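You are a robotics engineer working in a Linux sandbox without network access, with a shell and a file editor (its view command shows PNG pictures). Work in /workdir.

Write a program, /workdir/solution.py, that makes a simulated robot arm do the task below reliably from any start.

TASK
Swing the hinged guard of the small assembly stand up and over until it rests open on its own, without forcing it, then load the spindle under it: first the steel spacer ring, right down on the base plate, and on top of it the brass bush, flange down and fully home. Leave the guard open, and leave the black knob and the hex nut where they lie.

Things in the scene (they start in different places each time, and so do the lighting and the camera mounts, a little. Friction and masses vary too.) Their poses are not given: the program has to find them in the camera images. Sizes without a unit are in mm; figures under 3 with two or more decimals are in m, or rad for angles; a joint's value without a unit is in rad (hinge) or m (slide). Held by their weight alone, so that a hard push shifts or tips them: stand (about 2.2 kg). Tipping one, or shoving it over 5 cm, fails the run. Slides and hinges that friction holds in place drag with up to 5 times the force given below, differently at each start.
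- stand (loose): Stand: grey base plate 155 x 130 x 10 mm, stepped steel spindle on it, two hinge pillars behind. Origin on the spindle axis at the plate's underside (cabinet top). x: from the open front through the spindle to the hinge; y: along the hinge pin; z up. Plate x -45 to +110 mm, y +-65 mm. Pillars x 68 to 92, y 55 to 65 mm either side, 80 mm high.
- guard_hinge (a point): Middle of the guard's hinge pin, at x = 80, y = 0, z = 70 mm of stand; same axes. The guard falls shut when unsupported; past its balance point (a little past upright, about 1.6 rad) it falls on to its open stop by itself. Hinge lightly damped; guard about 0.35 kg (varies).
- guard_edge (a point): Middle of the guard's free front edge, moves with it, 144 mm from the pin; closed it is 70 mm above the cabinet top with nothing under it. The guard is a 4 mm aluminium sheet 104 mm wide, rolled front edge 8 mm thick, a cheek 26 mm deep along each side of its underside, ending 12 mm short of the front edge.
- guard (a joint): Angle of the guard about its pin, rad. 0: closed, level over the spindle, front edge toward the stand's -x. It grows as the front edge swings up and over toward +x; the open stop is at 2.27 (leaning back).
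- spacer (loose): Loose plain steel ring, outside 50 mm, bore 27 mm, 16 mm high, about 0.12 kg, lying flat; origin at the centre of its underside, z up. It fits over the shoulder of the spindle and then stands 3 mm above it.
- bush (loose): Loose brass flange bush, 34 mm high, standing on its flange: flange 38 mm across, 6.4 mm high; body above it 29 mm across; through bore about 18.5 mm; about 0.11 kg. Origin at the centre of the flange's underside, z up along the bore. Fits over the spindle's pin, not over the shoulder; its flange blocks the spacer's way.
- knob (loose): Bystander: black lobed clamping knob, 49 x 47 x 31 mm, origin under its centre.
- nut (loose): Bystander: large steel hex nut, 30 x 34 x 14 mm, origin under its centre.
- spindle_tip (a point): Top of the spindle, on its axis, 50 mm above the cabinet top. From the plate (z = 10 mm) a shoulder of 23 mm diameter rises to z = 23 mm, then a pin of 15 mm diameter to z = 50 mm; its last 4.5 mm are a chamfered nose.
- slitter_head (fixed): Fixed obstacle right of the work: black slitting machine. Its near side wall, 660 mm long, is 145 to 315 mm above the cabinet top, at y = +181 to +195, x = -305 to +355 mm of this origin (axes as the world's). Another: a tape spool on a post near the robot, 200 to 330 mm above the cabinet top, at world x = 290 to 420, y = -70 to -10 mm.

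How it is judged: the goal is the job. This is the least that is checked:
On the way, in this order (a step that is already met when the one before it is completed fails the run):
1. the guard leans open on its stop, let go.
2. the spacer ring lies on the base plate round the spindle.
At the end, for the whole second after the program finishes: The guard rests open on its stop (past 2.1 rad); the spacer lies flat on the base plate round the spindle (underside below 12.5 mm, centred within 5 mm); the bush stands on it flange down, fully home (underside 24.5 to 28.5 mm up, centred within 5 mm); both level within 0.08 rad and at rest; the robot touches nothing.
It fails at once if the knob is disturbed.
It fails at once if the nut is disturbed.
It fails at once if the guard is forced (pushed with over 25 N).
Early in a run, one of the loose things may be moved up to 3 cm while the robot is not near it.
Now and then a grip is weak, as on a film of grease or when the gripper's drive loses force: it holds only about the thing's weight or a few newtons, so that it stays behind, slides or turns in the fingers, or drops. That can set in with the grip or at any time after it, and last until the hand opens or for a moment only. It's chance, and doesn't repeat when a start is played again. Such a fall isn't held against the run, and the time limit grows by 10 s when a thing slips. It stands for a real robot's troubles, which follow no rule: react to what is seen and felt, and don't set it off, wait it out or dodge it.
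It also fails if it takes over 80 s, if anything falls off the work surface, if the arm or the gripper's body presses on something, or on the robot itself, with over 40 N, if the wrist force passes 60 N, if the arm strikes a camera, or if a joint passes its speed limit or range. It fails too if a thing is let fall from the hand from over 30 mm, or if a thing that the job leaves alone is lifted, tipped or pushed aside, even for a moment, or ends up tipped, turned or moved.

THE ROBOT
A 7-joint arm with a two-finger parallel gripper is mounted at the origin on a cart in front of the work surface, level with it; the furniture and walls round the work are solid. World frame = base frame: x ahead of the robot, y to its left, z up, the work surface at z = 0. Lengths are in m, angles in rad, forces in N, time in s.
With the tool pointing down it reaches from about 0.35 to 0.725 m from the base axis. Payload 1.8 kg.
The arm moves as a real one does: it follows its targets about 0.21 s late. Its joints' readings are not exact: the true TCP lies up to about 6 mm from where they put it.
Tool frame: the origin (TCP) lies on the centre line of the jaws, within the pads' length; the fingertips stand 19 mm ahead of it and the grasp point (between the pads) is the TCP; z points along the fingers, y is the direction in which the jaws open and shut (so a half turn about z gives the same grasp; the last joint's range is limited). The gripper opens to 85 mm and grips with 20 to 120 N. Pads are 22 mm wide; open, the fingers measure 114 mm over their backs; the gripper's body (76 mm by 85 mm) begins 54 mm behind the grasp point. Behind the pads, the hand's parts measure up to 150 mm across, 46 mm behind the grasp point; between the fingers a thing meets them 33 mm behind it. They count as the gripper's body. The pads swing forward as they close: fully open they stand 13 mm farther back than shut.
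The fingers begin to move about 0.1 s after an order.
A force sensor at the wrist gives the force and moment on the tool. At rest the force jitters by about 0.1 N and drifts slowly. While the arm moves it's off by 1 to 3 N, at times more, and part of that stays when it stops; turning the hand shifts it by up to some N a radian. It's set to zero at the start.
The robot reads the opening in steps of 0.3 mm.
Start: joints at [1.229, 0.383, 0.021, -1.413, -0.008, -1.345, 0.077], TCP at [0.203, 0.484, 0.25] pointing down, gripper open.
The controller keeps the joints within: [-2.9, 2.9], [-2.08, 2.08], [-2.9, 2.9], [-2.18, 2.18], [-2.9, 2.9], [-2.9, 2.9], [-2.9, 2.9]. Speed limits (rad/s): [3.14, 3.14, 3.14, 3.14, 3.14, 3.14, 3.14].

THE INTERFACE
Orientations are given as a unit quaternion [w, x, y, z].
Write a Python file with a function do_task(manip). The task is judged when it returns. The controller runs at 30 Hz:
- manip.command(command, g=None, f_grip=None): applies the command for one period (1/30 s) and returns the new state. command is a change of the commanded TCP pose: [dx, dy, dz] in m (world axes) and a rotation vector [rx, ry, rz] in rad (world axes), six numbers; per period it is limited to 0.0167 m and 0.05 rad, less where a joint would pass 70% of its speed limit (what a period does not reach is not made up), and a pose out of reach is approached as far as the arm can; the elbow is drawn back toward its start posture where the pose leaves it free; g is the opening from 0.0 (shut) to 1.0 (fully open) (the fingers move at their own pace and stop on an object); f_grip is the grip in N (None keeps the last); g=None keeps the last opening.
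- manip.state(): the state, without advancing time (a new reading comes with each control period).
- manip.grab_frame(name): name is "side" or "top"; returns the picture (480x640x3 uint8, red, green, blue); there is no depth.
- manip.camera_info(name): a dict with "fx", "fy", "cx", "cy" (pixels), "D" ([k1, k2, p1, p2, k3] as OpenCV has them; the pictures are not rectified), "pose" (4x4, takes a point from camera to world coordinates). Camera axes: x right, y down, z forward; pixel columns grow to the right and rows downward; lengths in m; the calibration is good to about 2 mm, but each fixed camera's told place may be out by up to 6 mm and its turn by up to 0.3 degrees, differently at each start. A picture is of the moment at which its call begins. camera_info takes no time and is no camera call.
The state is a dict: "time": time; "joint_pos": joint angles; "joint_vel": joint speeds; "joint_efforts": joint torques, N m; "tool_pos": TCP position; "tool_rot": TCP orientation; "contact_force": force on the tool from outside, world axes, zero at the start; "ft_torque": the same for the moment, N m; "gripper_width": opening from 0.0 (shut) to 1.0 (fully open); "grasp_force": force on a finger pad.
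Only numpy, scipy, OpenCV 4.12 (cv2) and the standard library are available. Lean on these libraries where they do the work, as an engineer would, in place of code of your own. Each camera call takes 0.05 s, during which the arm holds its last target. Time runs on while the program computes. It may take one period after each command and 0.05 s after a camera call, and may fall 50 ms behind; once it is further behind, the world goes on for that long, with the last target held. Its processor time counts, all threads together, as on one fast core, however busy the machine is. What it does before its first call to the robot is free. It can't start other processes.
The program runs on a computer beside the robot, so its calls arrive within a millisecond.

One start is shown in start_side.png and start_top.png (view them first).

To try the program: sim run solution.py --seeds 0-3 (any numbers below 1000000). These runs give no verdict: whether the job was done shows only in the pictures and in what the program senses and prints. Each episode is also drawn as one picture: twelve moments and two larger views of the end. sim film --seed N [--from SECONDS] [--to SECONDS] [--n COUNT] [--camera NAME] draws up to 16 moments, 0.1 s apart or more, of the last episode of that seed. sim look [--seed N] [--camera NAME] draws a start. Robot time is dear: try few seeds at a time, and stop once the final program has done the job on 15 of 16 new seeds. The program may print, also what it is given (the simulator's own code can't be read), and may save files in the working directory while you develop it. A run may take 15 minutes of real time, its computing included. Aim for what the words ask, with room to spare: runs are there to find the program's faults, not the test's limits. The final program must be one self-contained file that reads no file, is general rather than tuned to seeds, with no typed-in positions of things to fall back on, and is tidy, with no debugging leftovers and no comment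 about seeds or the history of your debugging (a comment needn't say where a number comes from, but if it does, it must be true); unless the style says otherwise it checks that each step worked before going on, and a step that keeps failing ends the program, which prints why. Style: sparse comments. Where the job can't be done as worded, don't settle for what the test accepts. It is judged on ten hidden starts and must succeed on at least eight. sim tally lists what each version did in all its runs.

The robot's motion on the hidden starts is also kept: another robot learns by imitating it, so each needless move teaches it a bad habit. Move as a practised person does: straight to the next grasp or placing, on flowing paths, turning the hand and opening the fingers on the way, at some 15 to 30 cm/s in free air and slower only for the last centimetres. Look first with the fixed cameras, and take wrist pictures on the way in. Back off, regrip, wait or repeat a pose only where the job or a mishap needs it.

View /workdir/start_side.png

View /workdir/start_top.png

```bash
cd /workdir; ls -la; sim --help; sim run --help; sim look --help; sim film --help; nproc; python3 -V
```

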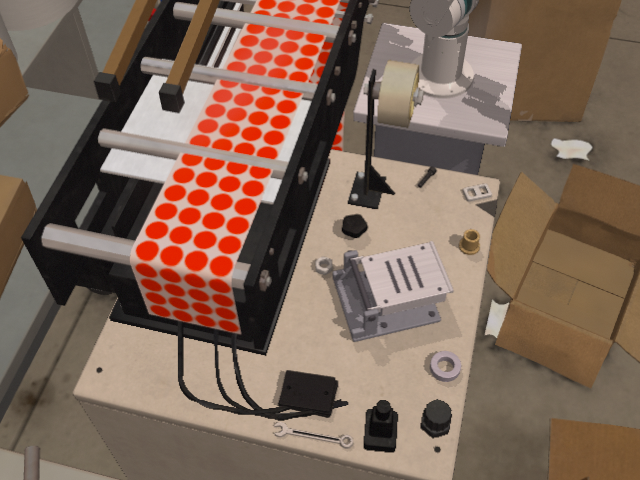

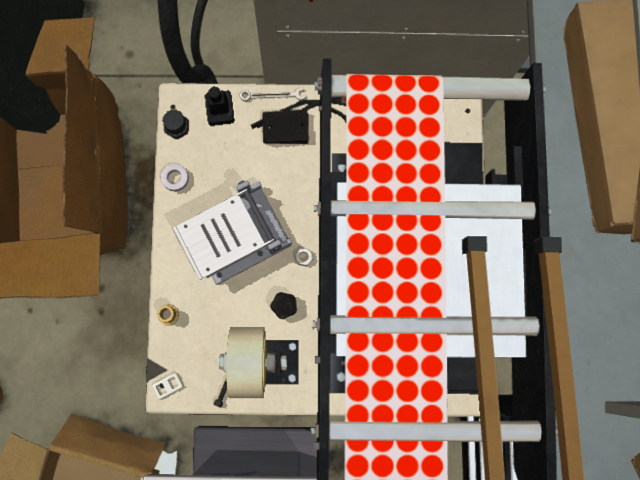

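```text
total 828
drwxr-xr-x  3 agent agent   4096 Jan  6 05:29 .
drwxr-xr-x 23 root  root    4096 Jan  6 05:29 ..
drwxr-xr-x  2 agent agent   4096 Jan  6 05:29 pics
-rw-r--r--  1 agent agent 427698 Jan  1  1970 start_side.png
-rw-r--r--  1 agent agent 403233 Jan  1  1970 start_top.png
usage: sim [-h] {run,look,film,tally} ...

positional arguments:
  {run,look,film,tally}

options:
  -h, --help            show this help message and exit
usage: sim run [-h] [--seeds SEEDS] [--film] program

positional arguments:
  program

options:
  -h, --help     show this help message and exit
  --seeds SEEDS
  --film
usage: sim look [-h] [--seed SEED] [--camera CAMERA]

options:
  -h, --help       show this help message and exit
  --seed SEED
  --camera CAMERA
usage: sim film [-h] [--seed SEED] [--from START] [--to STOP] [--n N]
                [--camera CAMERA]

options:
  -h, --help       show this help message and exit
  --seed SEED
  --from START
  --to STOP
  --n N
  --camera CAMERA
4
Python 3.13.15
```

```bash
cd /workdir; mkdir -p data; cat > grab.py <<'E'
import numpy as np, pickle, time, os
def do_task(m):
    d={n:(m.grab_frame(n),m.camera_info(n)) for n in ("side","top")}
    d['state']=m.state()
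    k=len(os.listdir('/workdir/data'))
    pickle.dump(d,open('/workdir/data/s%d_%d.pkl'%(k,time.time_ns()%100000),'wb'))
    print(k,d['side'][1],d['top'][1],d['state'])
E
time sim run grab.py --seeds 0-1; ls data pics; sim look --seed 2; sim tally; python3 -c "import matplotlib" ; pip list 2>/dev/null
```

```text
seed 0: ran (1.4 s)
  peaks (forces smoothed over 0.04 s; joint_speed as a share of its limit): {'wrist_N': 0.02, 'joint_speed': 0.0}
  printed:
    1 {'fx': 786.5562087292496, 'fy': 786.5562087292496, 'cx': 322.024406206231, 'cy': 241.75828193604124, 'D': array([-0.03511486,  0.        ,  0.        ,  0.        ,  0.        ]), 'pose': array([[-0.25398984,  0.78636896, -0.56312789,  1.29039127],
           [ 0.96718229,  0.20234394, -0.15367288,  0.08051936],
           [-0.00689807, -0.58367867, -0.81195543,  1.13999104],
           [ 0.        ,  0.        ,  0.        ,  1.        ]])} {'fx': 767.9202023662309, 'fy': 767.9202023662309, 'cx': 306.2216182618906, 'cy': 243.5351630613566, 'D': array([-0.09777445,  0.        ,  0.        ,  0.        ,  0.        ]), 'pose': array([[ 0.00263349, -0.99000314,  0.14102071,  0.38830459],
           [-0.99999443, -0.00289617, -0.00165751, -0.08948202],
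           [ 0.00204936, -0.14101556, -0.99000526,  1.37310933],
           [ 0.        ,  0.        ,  0.        ,  1.        ]])} {'time': 0.1, 'joint_pos': array([ 1.23043339e+00,  3.83293612e-01,  2.59733543e-02, -1.41362778e+00,
           -1.33202995e-03, -1.34497937e+00,  7.19399867e-02]), 'joint_vel': array([ 1.09648428e-03,  5.91917724e-04,  6.90153017e-04,  1.41004316e-03,
            1.76997615e-03, -1.18202540e-03, -3.77779617e-05]), 'joint_efforts': array([-1.55575203e-01, -2.22253265e+01, -7.46624402e-01,  1.06947499e+01,
           -4.29378918e-01, -2.44594817e-02, -1.55813351e-02]), 'tool_pos': array([0.19840177, 0.48610283, 0.24982298]), 'tool_rot': array([-0.00325737,  0.83002835,  0.55770533, -0.00266433]), 'contact_force': array([-0.00618224, -0.15434986,  0.06507815]), 'ft_torque': array([-0.00215535, -0.00407107, -0.0049694 ]), 'grasp_force': 0.0, 'gripper_width': 1.0008196721311475}
seed 1: ran (1.4 s)
  peaks (forces smoothed over 0.04 s; joint_speed as a share of its limit): {'wrist_N': 0.02, 'joint_speed': 0.0}
  printed:
    0 {'fx': 786.5562087292496, 'fy': 786.5562087292496, 'cx': 322.024406206231, 'cy': 241.75828193604124, 'D': array([-0.03511486,  0.        ,  0.        ,  0.        ,  0.        ]), 'pose': array([[-0.26303203,  0.78706853, -0.55797605,  1.30797357],
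           [ 0.96476503,  0.21066377, -0.15763631,  0.08551097],
           [-0.00652524, -0.57977919, -0.81474752,  1.16319361],
           [ 0.        ,  0.        ,  0.        ,  1.        ]])} {'fx': 767.9202023662309, 'fy': 767.9202023662309, 'cx': 306.2216182618906, 'cy': 243.5351630613566, 'D': array([-0.09777445,  0.        ,  0.        ,  0.        ,  0.        ]), 'pose': array([[-0.01919177, -0.9929909 ,  0.11662224,  0.38808082],
           [-0.9998062 ,  0.01854887, -0.00659556, -0.10017262],
           [ 0.00438612, -0.11672621, -0.99315445,  1.36862557],
           [ 0.        ,  0.        ,  0.        ,  1.        ]])} {'time': 0.1, 'joint_pos': array([ 1.23038327e+00,  3.83293636e-01,  2.59657157e-02, -1.41356411e+00,
           -1.38139734e-03, -1.34497818e+00,  7.19601533e-02]), 'joint_vel': array([ 2.56833774e-03,  2.37818328e-03,  1.03714095e-03,  9.94679766e-04,
            1.40089222e-04,  7.43651239e-05, -6.75513895e-05]), 'joint_efforts': array([-9.88452426e-02, -2.22717700e+01, -7.28635241e-01,  1.07340392e+01,
           -3.59713527e-01, -2.03574594e-02,  2.58566472e-02]), 'tool_pos': array([0.19845043, 0.48610995, 0.24984775]), 'tool_rot': array([-0.00325727,  0.83004703,  0.55767773, -0.00262304]), 'contact_force': array([ 0.17611485, -0.03642086,  0.04018033]), 'ft_torque': array([-0.00158785,  0.00087331, -0.00473855]), 'grasp_force': 0.0, 'gripper_width': 1.0008196721311475}
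2 run
data:
s0_87631.pkl
s1_59097.pkl

pics:
picture: /workdir/pics/look_1.png
version 1, grab.py: 2 runs, on seeds 0-1; peak wrist force 0 N, highest fall 0 mm, largest shift of a thing to be left alone 0 mm
The program as it stands hasn't run.

real	0m7.672s
user	0m0.027s
sys	0m0.003s
Traceback (most recent call last):
  File "<string>", line 1, in <module>
    import matplotlib
ModuleNotFoundError: No module named 'matplotlib'
```

View /workdir/pics/look_1.png

```bash
cd /workdir; rm data/*; sed -i 's/k=len.*/k=0/; s/print(k.*/pass/; s/time.time_ns()%100000/int(d["top"][1]["pose"][0,3]*1e7)/' grab.py; for s in 0 1 2 3 4 5 6 7 8 9 10 11; do sim run grab.py --seeds $s >/dev/null; mv data/s0_* data/seed$s.pkl; done; ls data pics; python3 -c "import cv2, scipy; print(cv2.__version__, scipy.__version__)"
```

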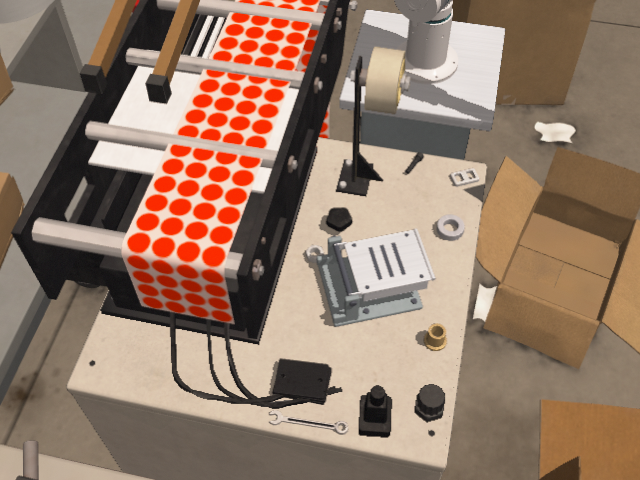

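```text
data:
seed0.pkl
seed1.pkl
seed10.pkl
seed11.pkl
seed2.pkl
seed3.pkl
seed4.pkl
seed5.pkl
seed6.pkl
seed7.pkl
seed8.pkl
seed9.pkl

pics:
look_1.png
4.12.0 1.16.1
```

```bash
cd /workdir; cat > util.py <<'E'
import numpy as np, cv2, pickle
def load(s): return pickle.load(open(f'data/seed{s}.pkl','rb'))
def proj(ci,P):
    T=ci['pose']; p=(np.asarray(P,float)-T[:3,3])@T[:3,:3]
    x=p[...,:2]/p[...,2:]; r2=(x**2).sum(-1,keepdims=True)
    return x*(1+ci['D'][0]*r2)*[ci['fx'],ci['fy']]+[ci['cx'],ci['cy']]
def ortho(img,ci,z,x0=.25,x1=.87,y0=-.16,y1=.24,res=.001):
    X,Y=np.meshgrid(np.arange(x1,x0,-res),np.arange(y1,y0,-res),indexing='ij')
    uv=proj(ci,np.stack([X,Y,X*0+z],-1)).astype(np.float32)
    return cv2.remap(img,uv[...,0],uv[...,1],cv2.INTER_CUBIC)
E
python3 -c "
from util import *
for n in ('top','side'):
    t=[ortho(*load(s)[n],0.0)[...,::-1] for s in range(12)]
    cv2.imwrite(f'pics/o_{n}.png',np.vstack([np.hstack(t[:6]),np.hstack(t[6:])]))
d=load(0)
cv2.imwrite('pics/z.png',np.hstack([cv2.resize(d['top'][0][140:350,130:340,::-1],None,fx=4,fy=4,interpolation=cv2.INTER_CUBIC),cv2.resize(d['side'][0][190:400,295:505,::-1],None,fx=4,fy=4,interpolation=cv2.INTER_CUBIC)]))
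"
```

View /workdir/pics/o_top.png

View /workdir/pics/o_side.png

View /workdir/pics/z.png

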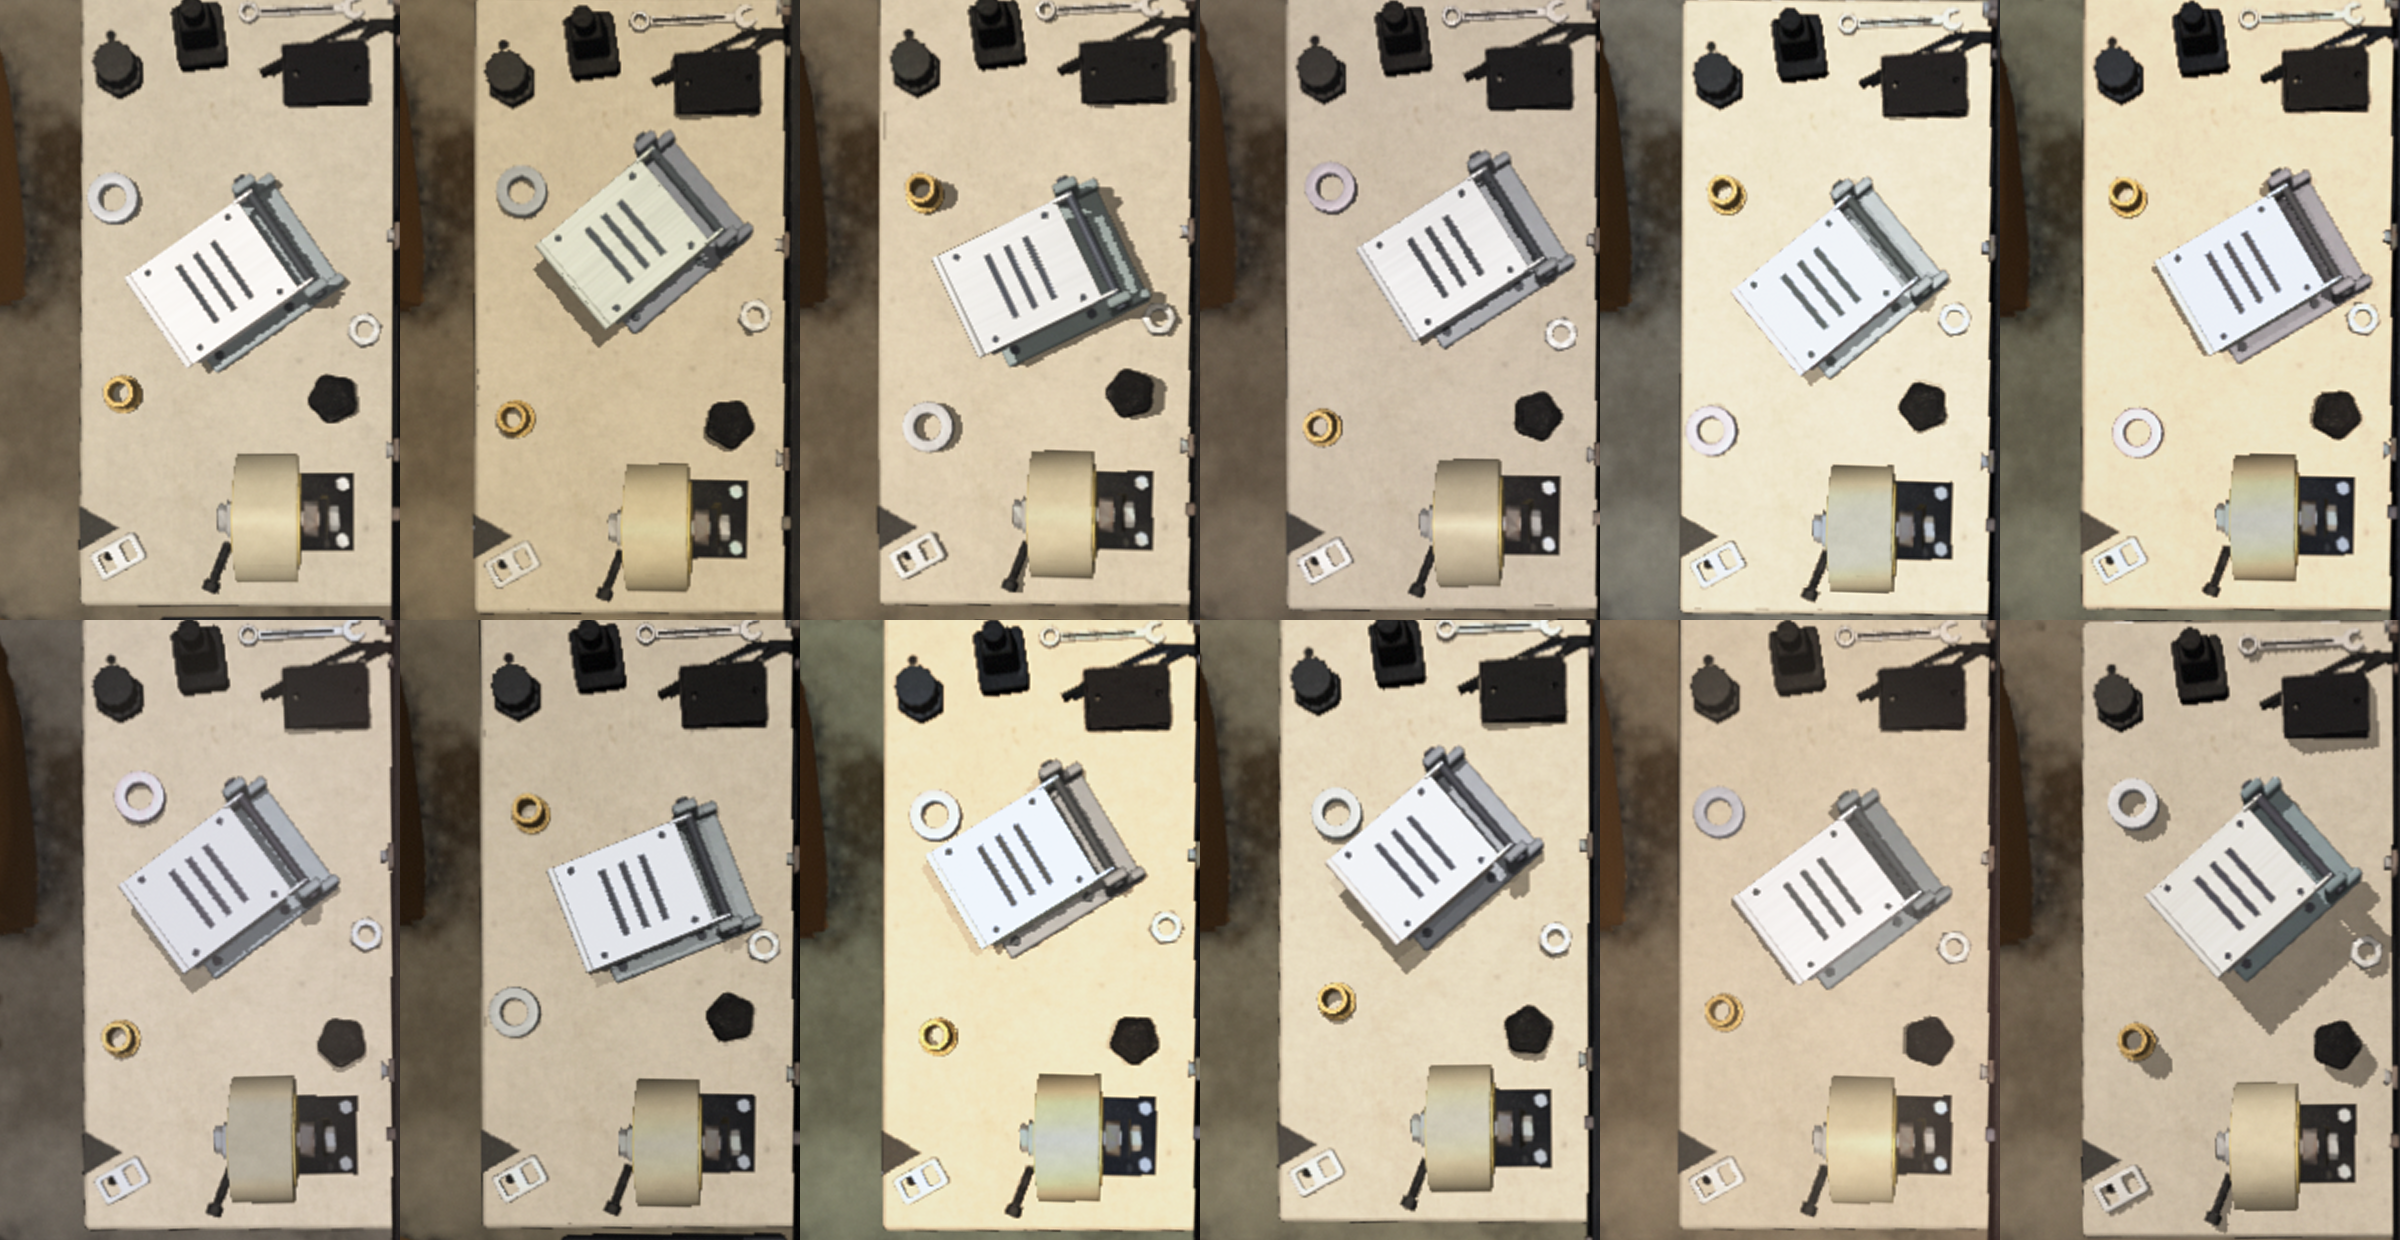

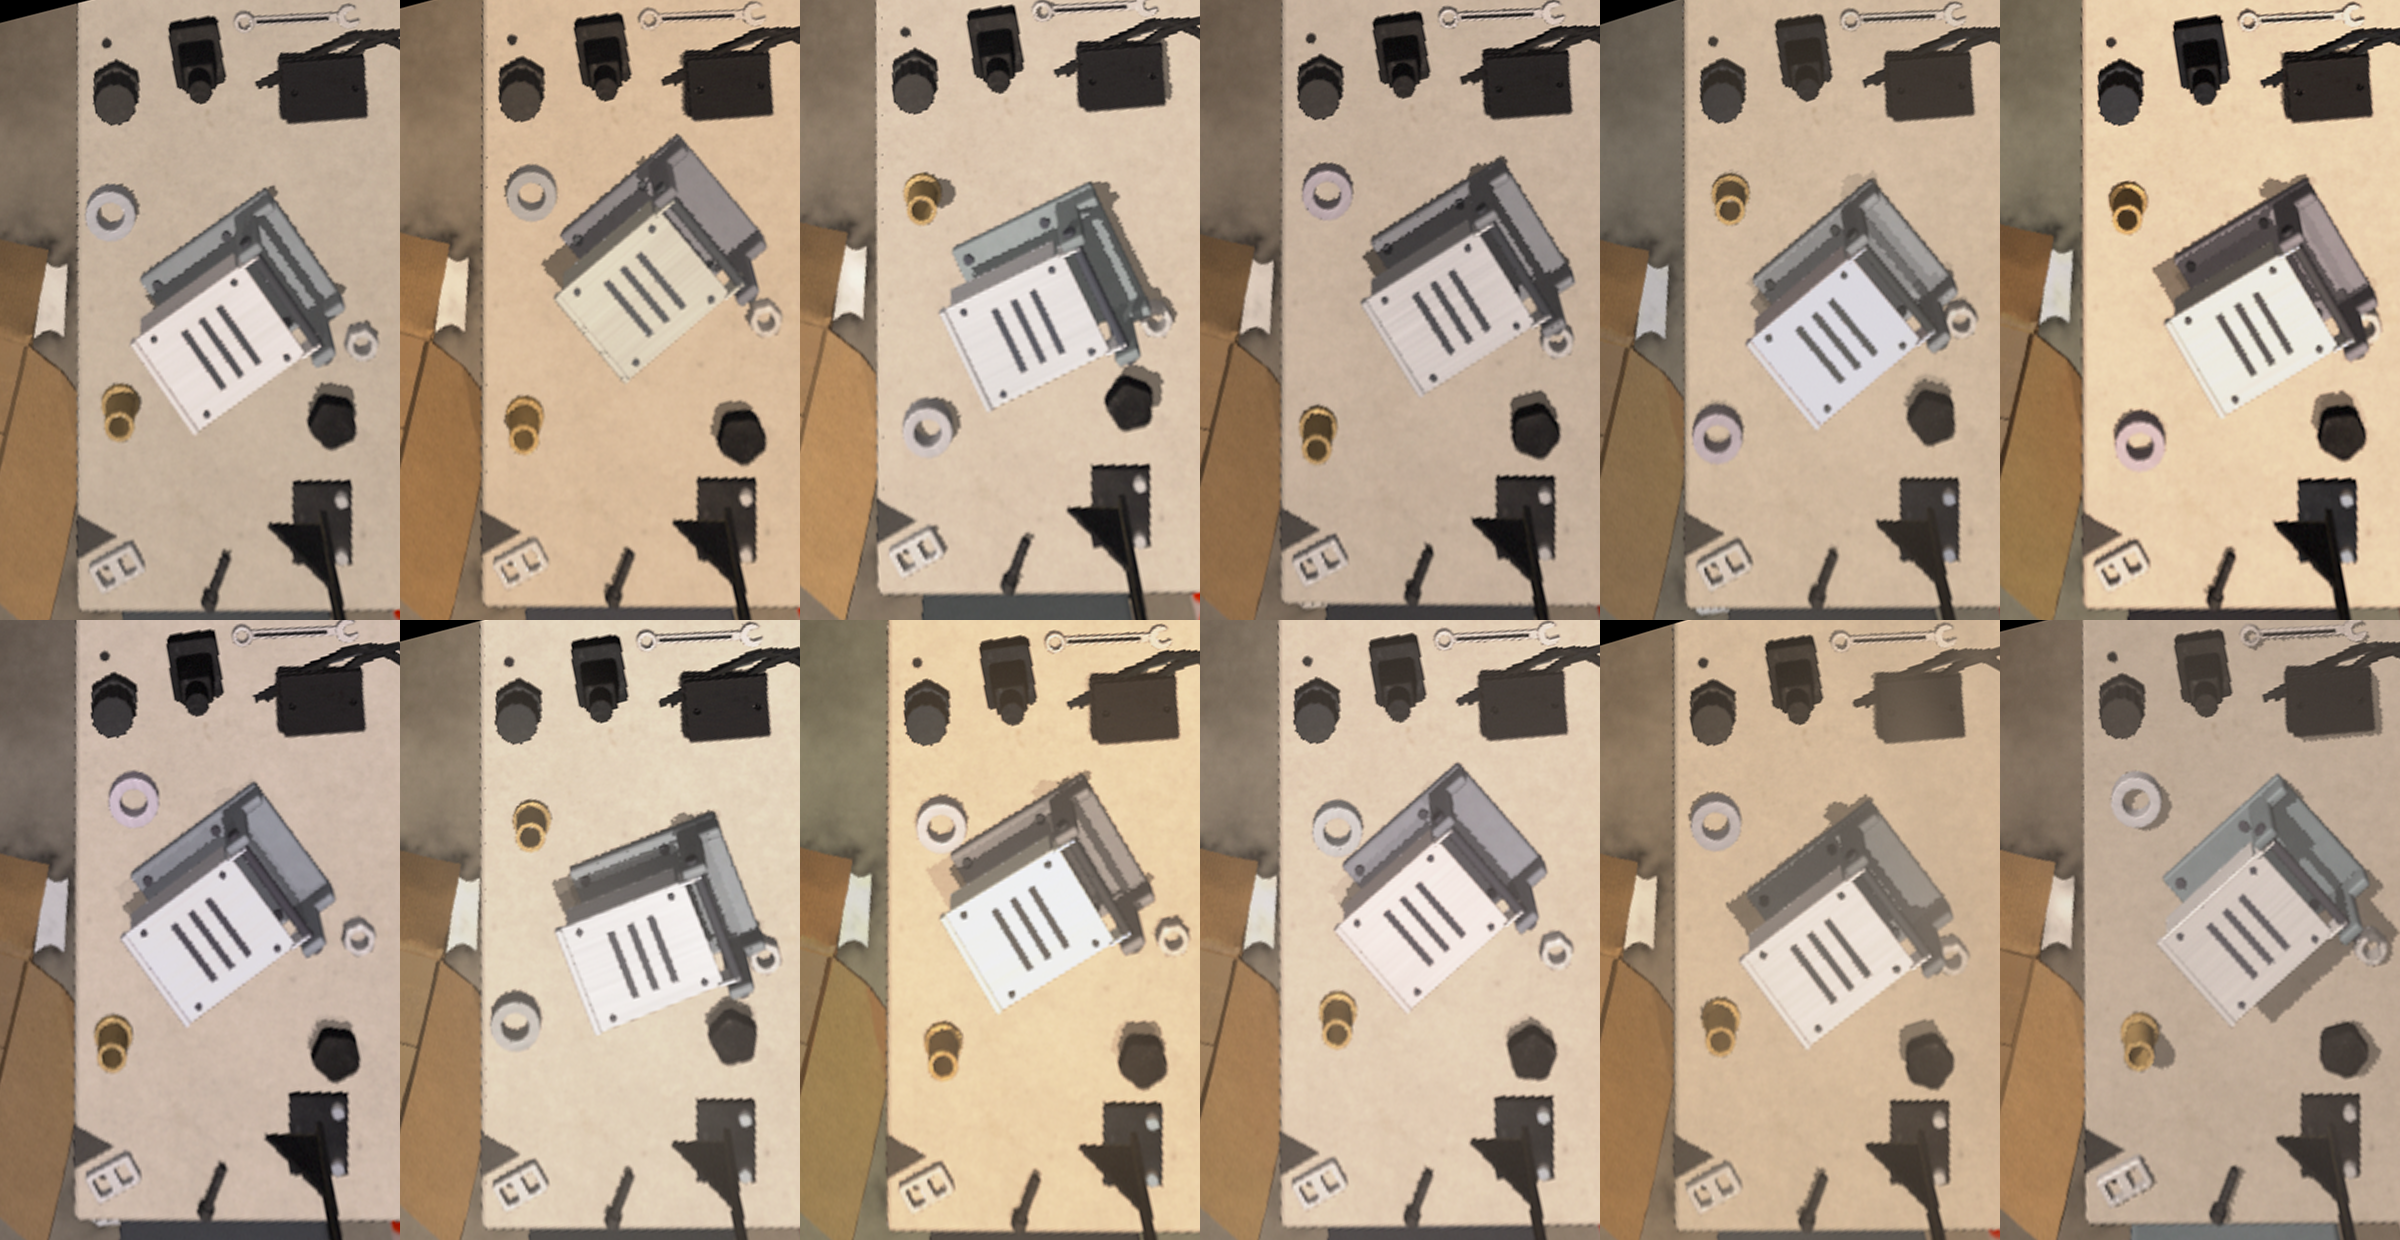

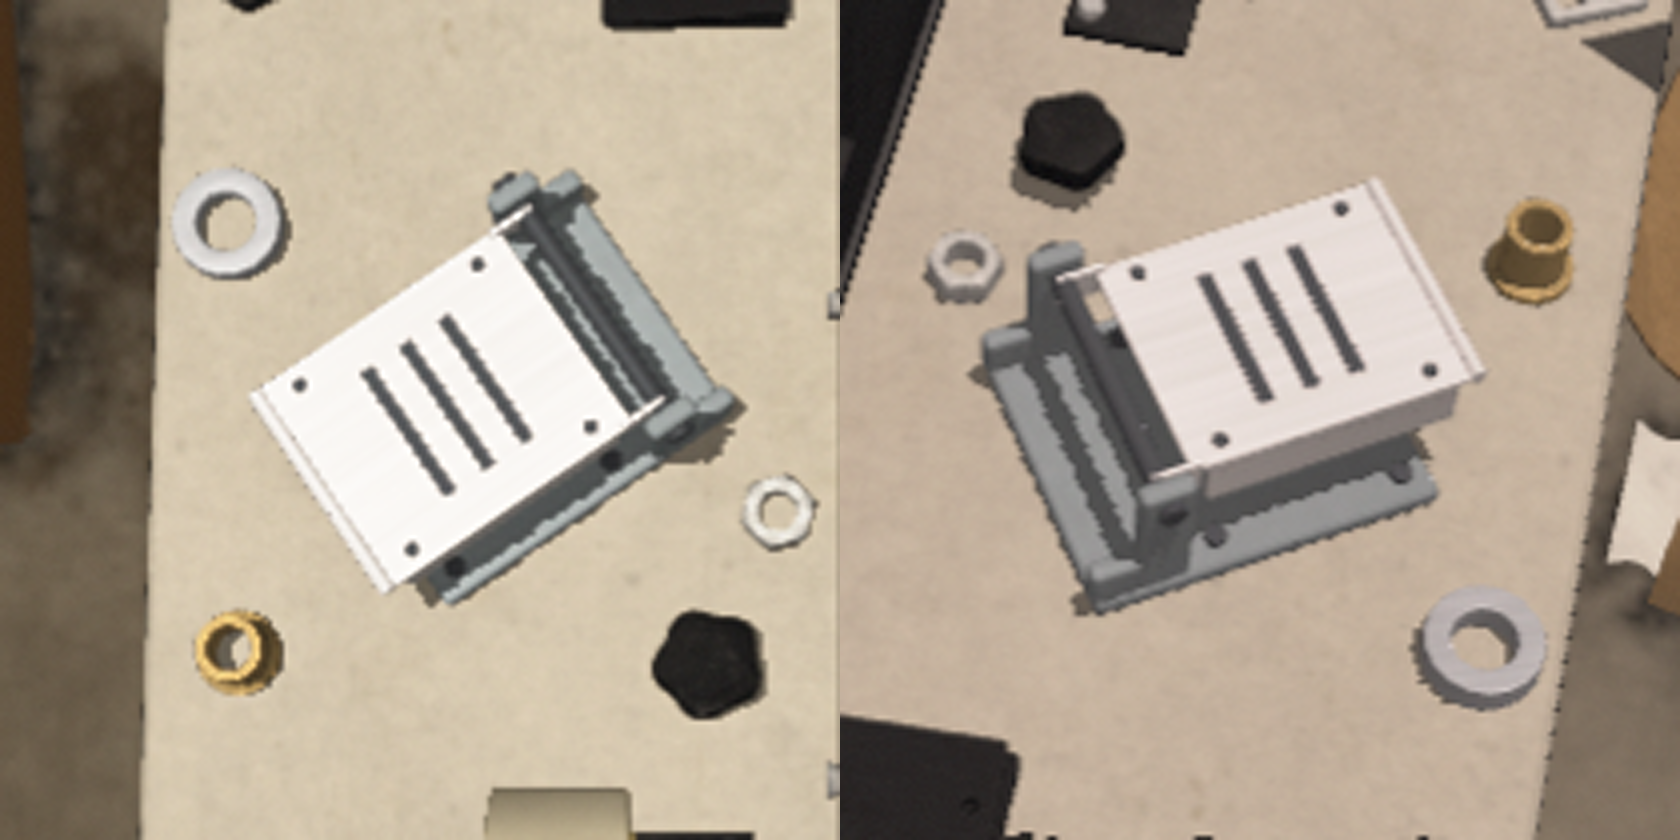

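```bash
cd /workdir; cat > meas.py <<'E'
from util import *
np.set_printoptions(precision=1,suppress=True,linewidth=200)
acc={'top':[],'side':[]}
for s in range(12):
  for n in ('top','side'):
    img,ci=load(s)[n]
    o=ortho(img,ci,0.072); g=cv2.cvtColor(o,cv2.COLOR_RGB2GRAY)
    cl=cv2.morphologyEx(g,cv2.MORPH_CLOSE,np.ones((13,13),np.uint8)).astype(np.float32)
    dk=1-g/(cl+1)
    N,lab,st,ce=cv2.connectedComponentsWithStats((dk>0.3).astype(np.uint8))
    sl=[]
    for i in range(1,N):
        if not 200<st[i,4]<500: continue
        r,c=np.nonzero(lab==i); P=np.c_[870-r,240-c].astype(float)
        w,v=np.linalg.eigh(np.cov(P.T)); L=np.sqrt(12*w)
        if 55<L[1]<75 and L[0]<8: sl.append((P.mean(0),v[:,0],L))
    C=np.mean([a[0] for a in sl],0); ex=np.mean([a[1]*np.sign(-a[1][1]) for a in sl],0); ex/=np.linalg.norm(ex); ey=np.array([-ex[1],ex[0]])
    print(s,n,len(sl),C,np.degrees(np.arctan2(ex[1],ex[0])).round(1),np.mean([a[2] for a in sl],0),np.sort([(a[0]-C)@ex for a in sl]))
    if len(sl)!=3: continue
    X,Y=np.meshgrid(np.arange(-100,120,.25),np.arange(100,-100,-.25))
    W=(C+X[...,None]*ex+Y[...,None]*ey)/1000
    uv=proj(ci,np.dstack([W,X*0+.072])).astype(np.float32)
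    acc[n].append(cv2.remap(img,uv[...,0],uv[...,1],cv2.INTER_CUBIC))
A=[np.mean(acc[n],0).astype(np.uint8) for n in acc]
for a in A:
    g=a.mean(2); 
    N,lab,st,ce=cv2.connectedComponentsWithStats((g<160).astype(np.uint8))
    for i in range(1,N):
        if st[i,4]>100: print(ce[i]*[.25,-.25]+[-100,100],st[i,2:4]*.25)
    print(a[400,80:200:4,2])
cv2.imwrite('pics/z.png',np.hstack(A)[...,::-1])
E
python3 meas.py
```

View /workdir/pics/z.png

```text
0 top 5 [663.8 -19. ] -96.3 [ 5.2 66.5] [-44.3 -29.1 -14.1  20.9  66.6]
0 side 3 [571.4  23.1] -54.9 [ 6.8 65.3] [-20.   0.  20.]
1 top 5 [683.3 -22.5] -91.5 [ 5.7 65.3] [-44.5 -29.8 -14.7  24.2  64.8]
1 side 3 [621.2   1.2] -50.1 [ 6.5 65.3] [-20.   0.  20.]
2 top 4 [624.3 -13.4] -84.0 [ 6.1 67.5] [-49.9 -30.7 -12.2  92.7]
2 side 3 [587.3  16.3] -64.2 [ 6.5 64.9] [-19.9   0.   19.9]
3 top 6 [606.4 -46.7] -77.2 [ 5.8 66.9] [-55.3 -38.8 -36.4 -17.5  66.8  81.1]
3 side 3 [603.9  -5.5] -58.0 [ 7.2 65.8] [-20.  -0.  20.]
4 top 3 [572.   13.4] -50.6 [ 6.4 64.7] [-19.9  -0.   19.9]
4 side 3 [577.    9.2] -50.3 [ 6.9 65.5] [-20.   0.  20.]
5 top 6 [683.5   7.2] -94.4 [ 5.5 67.6] [-218.4    6.1   22.5   38.8   55.3   95.7]
5 side 4 [601.5 -22.5] -59.7 [ 6.4 66.2] [-40.1 -20.1  -0.1  60.3]
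6 top 4 [652.2   2.5] -71.7 [ 6.9 64.3] [-58.3 -39.2 -20.3 117.7]
6 side 3 [596.4  31.9] -53.3 [ 7.  65.6] [-19.9   0.   19.9]
7 top 5 [667.  -29.6] -107.5 [ 6.5 68.4] [-21.2 -20.5  -4.8  10.7  35.7]
7 side 4 [592.3 -11.7] -68.1 [ 6.4 63.8] [-36.1 -16.1   3.9  48.3]
8 top 4 [666.6  -0.5] -78.0 [ 5.6 65.3] [-49.6 -30.6 -11.7  91.9]
8 side 3 [609.1  14.7] -58.8 [ 6.2 65. ] [-20.   0.  20.]
9 top 5 [689.5 -18.7] -90.9 [ 5.5 67. ] [-51.1 -36.1 -21.3  36.   72.5]
9 side 4 [615.  53.] -59.0 [ 5.9 65.1] [-85.6   8.8  28.6  48.2]
10 top 4 [643.7  -5.3] -71.9 [ 5.5 66.4] [-54.3 -35.2 -16.2 105.8]
10 side 3 [578.1  15.4] -53.0 [ 6.4 65.2] [-20.1   0.   20.1]
11 top 4 [625.4 -23.6] -66.2 [ 6.4 67.7] [-55.2 -36.2 -17.2 108.6]
11 side 3 [600.4  -2.4] -48.0 [ 6.6 65.3] [-20.1   0.   20.1]
[-95.9  95. ] [12.5 15.2]
[74.9 65.9] [13.5  4.8]
[ 42. -30.] [167.2 145. ]
[-46.9  42.6] [5.5 6. ]
[44.9 42.7] [5.  5.5]
[-0.   0.1] [ 7. 65.]
[19.9  0. ] [ 7.  64.8]
[-19.9   0.2] [ 7.  64.5]
[-46.7 -42.7] [5.8 6.2]
[ 45.1 -42.8] [5.8 5.5]
[ 88.1 -59.6] [6.5 5. ]
[ 83.6 -96.8] [9.2 5.5]
[ 65.5 -97.5] [2.2 4.5]
[204 205 206 207 209 209 208 206 207 206 203 196 206 235 249 251 249 241 229 232 245 250 248 248 248 248 248 248 248 248]
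[61.1 34.1] [176.2 200. ]
[-64.  53.] [7.2 3.5]
[-47.1  42.7] [6.5 7. ]
[44.8 42.7] [6.8 7. ]
[-20.    0.2] [ 7.2 66.2]
[ 0. -0.] [ 7.2 66. ]
[20.  0.] [ 7.2 66.2]
[ 44.9 -43.2] [6.8 7.2]
[-47.2 -43.3] [6.5 7. ]
[101.9 -65.1] [15.  14.5]
[116.4 -61.6] [5.5 8.2]
[105.6 -81. ] [ 7.8 11. ]
[  9.6 -99.5] [9.  1.2]
[162 162 162 162 161 162 162 162 162 162 161 165 180 198 209 208 199 186 183 193 205 210 211 210 210 211 210 210 210 210]
```

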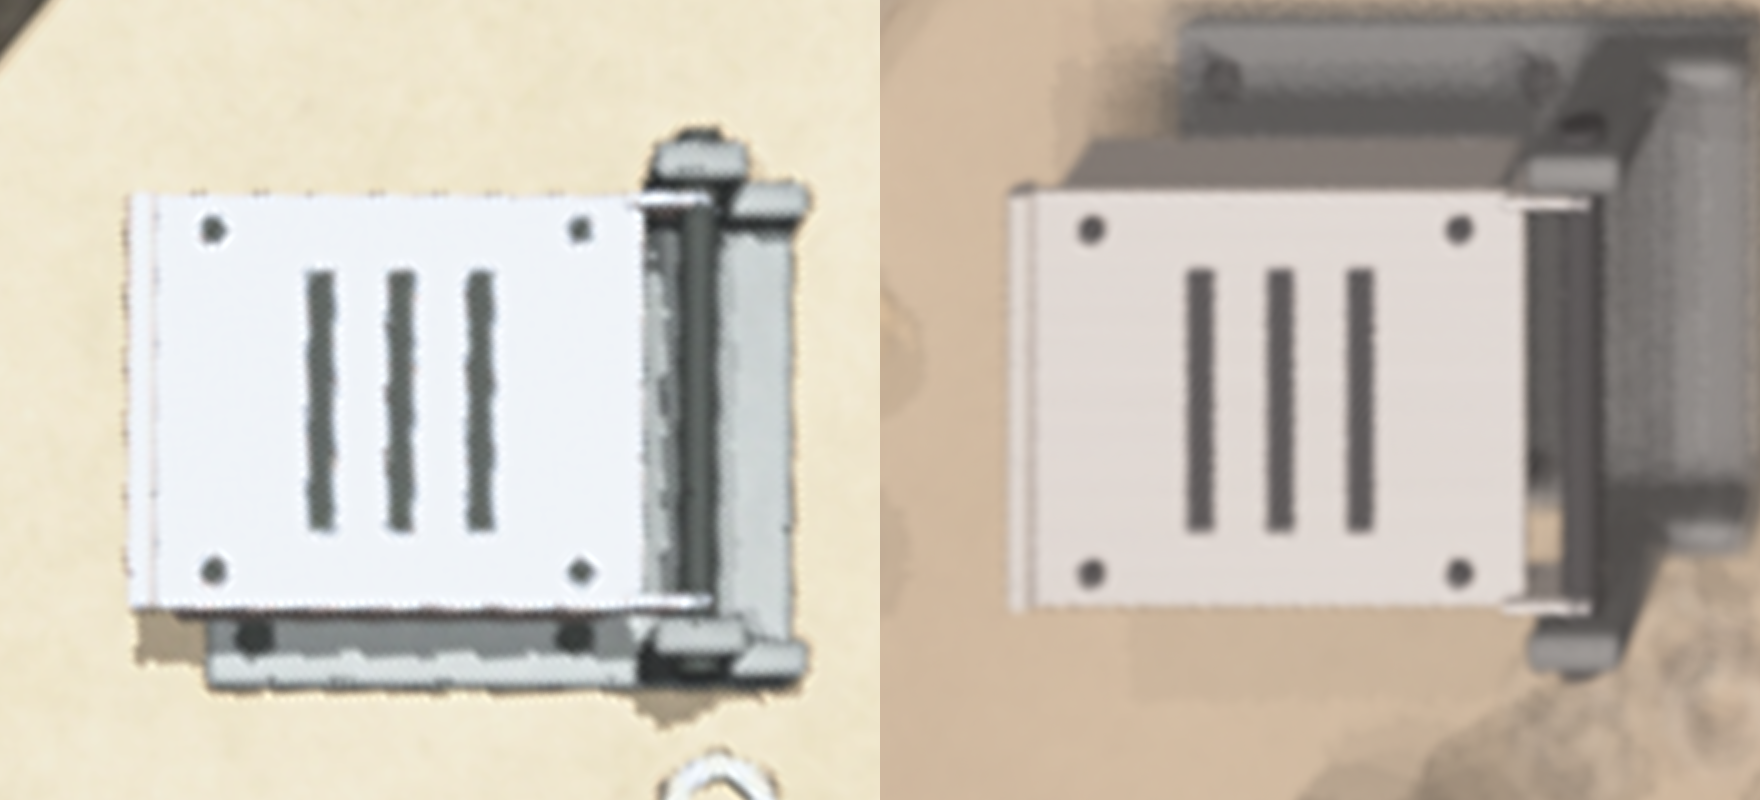

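```bash
cd /workdir; cat > proto.py <<'E'
import itertools, pickle, time
from collections import deque
import cv2, numpy as np
from scipy.spatial.transform import Rotation as Rot
def proj(ci,P):
    T=ci['pose']; p=(np.asarray(P,float)-T[:3,3])@T[:3,:3]
    x=p[...,:2]/p[...,2:]; r2=(x**2).sum(-1,keepdims=True)
    return x*(1+ci['D'][0]*r2)*[ci['fx'],ci['fy']]+[ci['cx'],ci['cy']]
def ortho(img,ci,z,x0=.25,x1=.87,y0=-.16,y1=.24,res=.001):
    X,Y=np.meshgrid(np.arange(x1,x0,-res),np.arange(y1,y0,-res),indexing='ij')
    uv=proj(ci,np.stack([X,Y,X*0+z],-1)).astype(np.float32)
    return cv2.remap(img,uv[...,0],uv[...,1],cv2.INTER_CUBIC)
def stand(img,ci):
    g=cv2.cvtColor(ortho(img,ci,0.072),cv2.COLOR_RGB2GRAY)
    dk=1-g/(cv2.morphologyEx(g,cv2.MORPH_CLOSE,np.ones((13,13),np.uint8))+1.)
    N,lab,st,ce=cv2.connectedComponentsWithStats((dk>0.3).astype(np.uint8)); sl=[]
    for i in range(1,N):
        if not 200<st[i,4]<600: continue
        r,c=np.nonzero(lab==i); P=np.c_[870-r,240-c].astype(float)
        w,v=np.linalg.eigh(np.cov(P.T)); L=np.sqrt(12*w)
        if 55<L[1]<75 and L[0]<9: sl.append(P.mean(0))
    a,b,c=min(itertools.permutations(sl,3),key=lambda t:np.linalg.norm(t[0]+t[2]-2*t[1])+abs(np.linalg.norm(t[0]-t[2])-40))
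    e=(c-a)*np.sign(a[1]-c[1]); e/=np.linalg.norm(e)
    return np.r_[(b-4*e)/1000,np.arctan2(e[1],e[0])]
def rot(yaw,tilt): return Rot.from_euler('z',yaw)*Rot.from_euler('y',-tilt)*Rot.from_euler('y',np.pi)
class Arm:
    def __init__(s,m):
        s.m=m; s.s=m.state(); s.p=s.s['tool_pos'].copy(); s.R=Rot.from_quat(s.s['tool_rot'],scalar_first=True)
        x=-s.R.as_matrix()[:,0]
        s.raw=np.r_[s.p,np.arctan2(x[1],x[0]),0]; s.w=np.hanning(11)[1:-1]; s.w/=s.w.sum()
        s.q=deque([s.raw]*9,9); s.g=1; s.f=40; s.log=[]
    def tick(s):
        s.q.append(s.raw); t=s.w@np.array(s.q); R=rot(*t[3:])
        s.s=s.m.command(np.r_[t[:3]-s.p,(R*s.R.inv()).as_rotvec()],s.g,s.f); s.p,s.R=t[:3],R
        s.log.append(dict(s.s,cmd=t))
    def go(s,t,v,w=1.0):
        a=s.raw; t=np.array(t); n=int(np.ceil(30*max(np.linalg.norm((t-a)[:3])/v,np.linalg.norm((t-a)[3:])/w,1e-6)))
        for i in range(1,n+1): s.raw=a+(t-a)*i/n; s.tick()
    def wait(s,n):
        for _ in range(n): s.tick()
def do_task(m):
    ci={n:m.camera_info(n) for n in('top','side')}; fr=[]
    def snap(tag): fr.append((tag,m.state(),{n:m.grab_frame(n) for n in ci}))
    snap('start'); S=np.mean([stand(fr[0][2][n],ci[n]) for n in ci],0); print(S)
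    A=Arm(m); print(A.raw); yaw=S[2]; ex=np.array([np.cos(yaw),np.sin(yaw),0]); ez=np.array([0,0,1.]); O=np.r_[S[:2],0]
    def nose(x,z,a=np.pi/4): return np.r_[O+ex*(x-.019*np.sin(a)-.011*np.cos(a))+ez*(z+.019*np.cos(a)-.011*np.sin(a)),yaw,a]
    A.g=0
    A.go(nose(-.105,.10),.28); A.go(nose(-.075,.062),.15); A.wait(18); snap('pre')
    A.go(nose(-.046,.04),.1); A.go(nose(-.044,.06),.06)
    for ph in np.radians(np.arange(5,106,5)):
        A.go(nose(.08-.124*np.cos(ph),.07+.124*np.sin(ph)),.16)
        if abs(ph-np.radians(50))<.01: snap('mid')
    A.wait(18); snap('over'); A.wait(15);snap('over2')
    P={0:((.672,.127),(.475,.119)),2:((.443,.111),(.676,.118))}
    sp,bu=P[0 if S[0]<.58 else 2]
    A.g=.85
    A.go([*sp,.12,yaw,0],.25);A.wait(18);snap('hover')
    A.go([*sp,.03,yaw,0],.15);A.wait(18);snap('low')
    A.go([*sp,.016,yaw,0],.05);A.wait(18);A.g=0;A.wait(20);snap('grip')
    A.go([*sp,.08,yaw,0],.15);A.wait(18);snap('lift')
    A.go([*S[:2],.075,yaw,0],.15);A.wait(18);snap('spin')
    A.go([*S[:2],.075,yaw+.7,0],.15);A.wait(18);snap('spin2')
    A.go([*S[:2],.075,-np.pi/2,0],.15);A.wait(18);snap('spin3')
    A.go([*sp,.08,yaw,0],.15);A.go([*sp,.017,yaw,0],.08);A.wait(18);A.g=.85;A.wait(12)
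    A.go([*sp,.1,yaw,0],.15);A.go([*bu,.1,yaw,0],.25);A.go([*bu,.03,yaw,0],.1);A.wait(18);snap('blow');A.g=0;A.wait(25);snap('bgrip')
    A.go([*bu,.095,yaw,0],.15);A.go([*S[:2],.095,yaw,0],.15);A.wait(18);snap('bspin')
    pickle.dump((ci,fr,A.log,S),open('/workdir/data/p%d.pkl'%(0 if S[0]<.58 else 2),'wb'))
E
sim run proto.py --seeds 0; ls pics
```

```text
seed 0: ran (27.73 s)
  peaks (forces smoothed over 0.04 s; joint_speed as a share of its limit): {'wrist_N': 6.51, 'joint_speed': 0.29}
  printed:
    [ 0.57245706  0.02463603 -0.96405298]
    [ 0.19843733  0.4860849   0.24981887 -1.95841065  0.        ]
seed 0 drawn, picture: /workdir/pics/film_15_0.png
1 run
film_15_0.png
look_1.png
o_side.png
o_top.png
z.png
```

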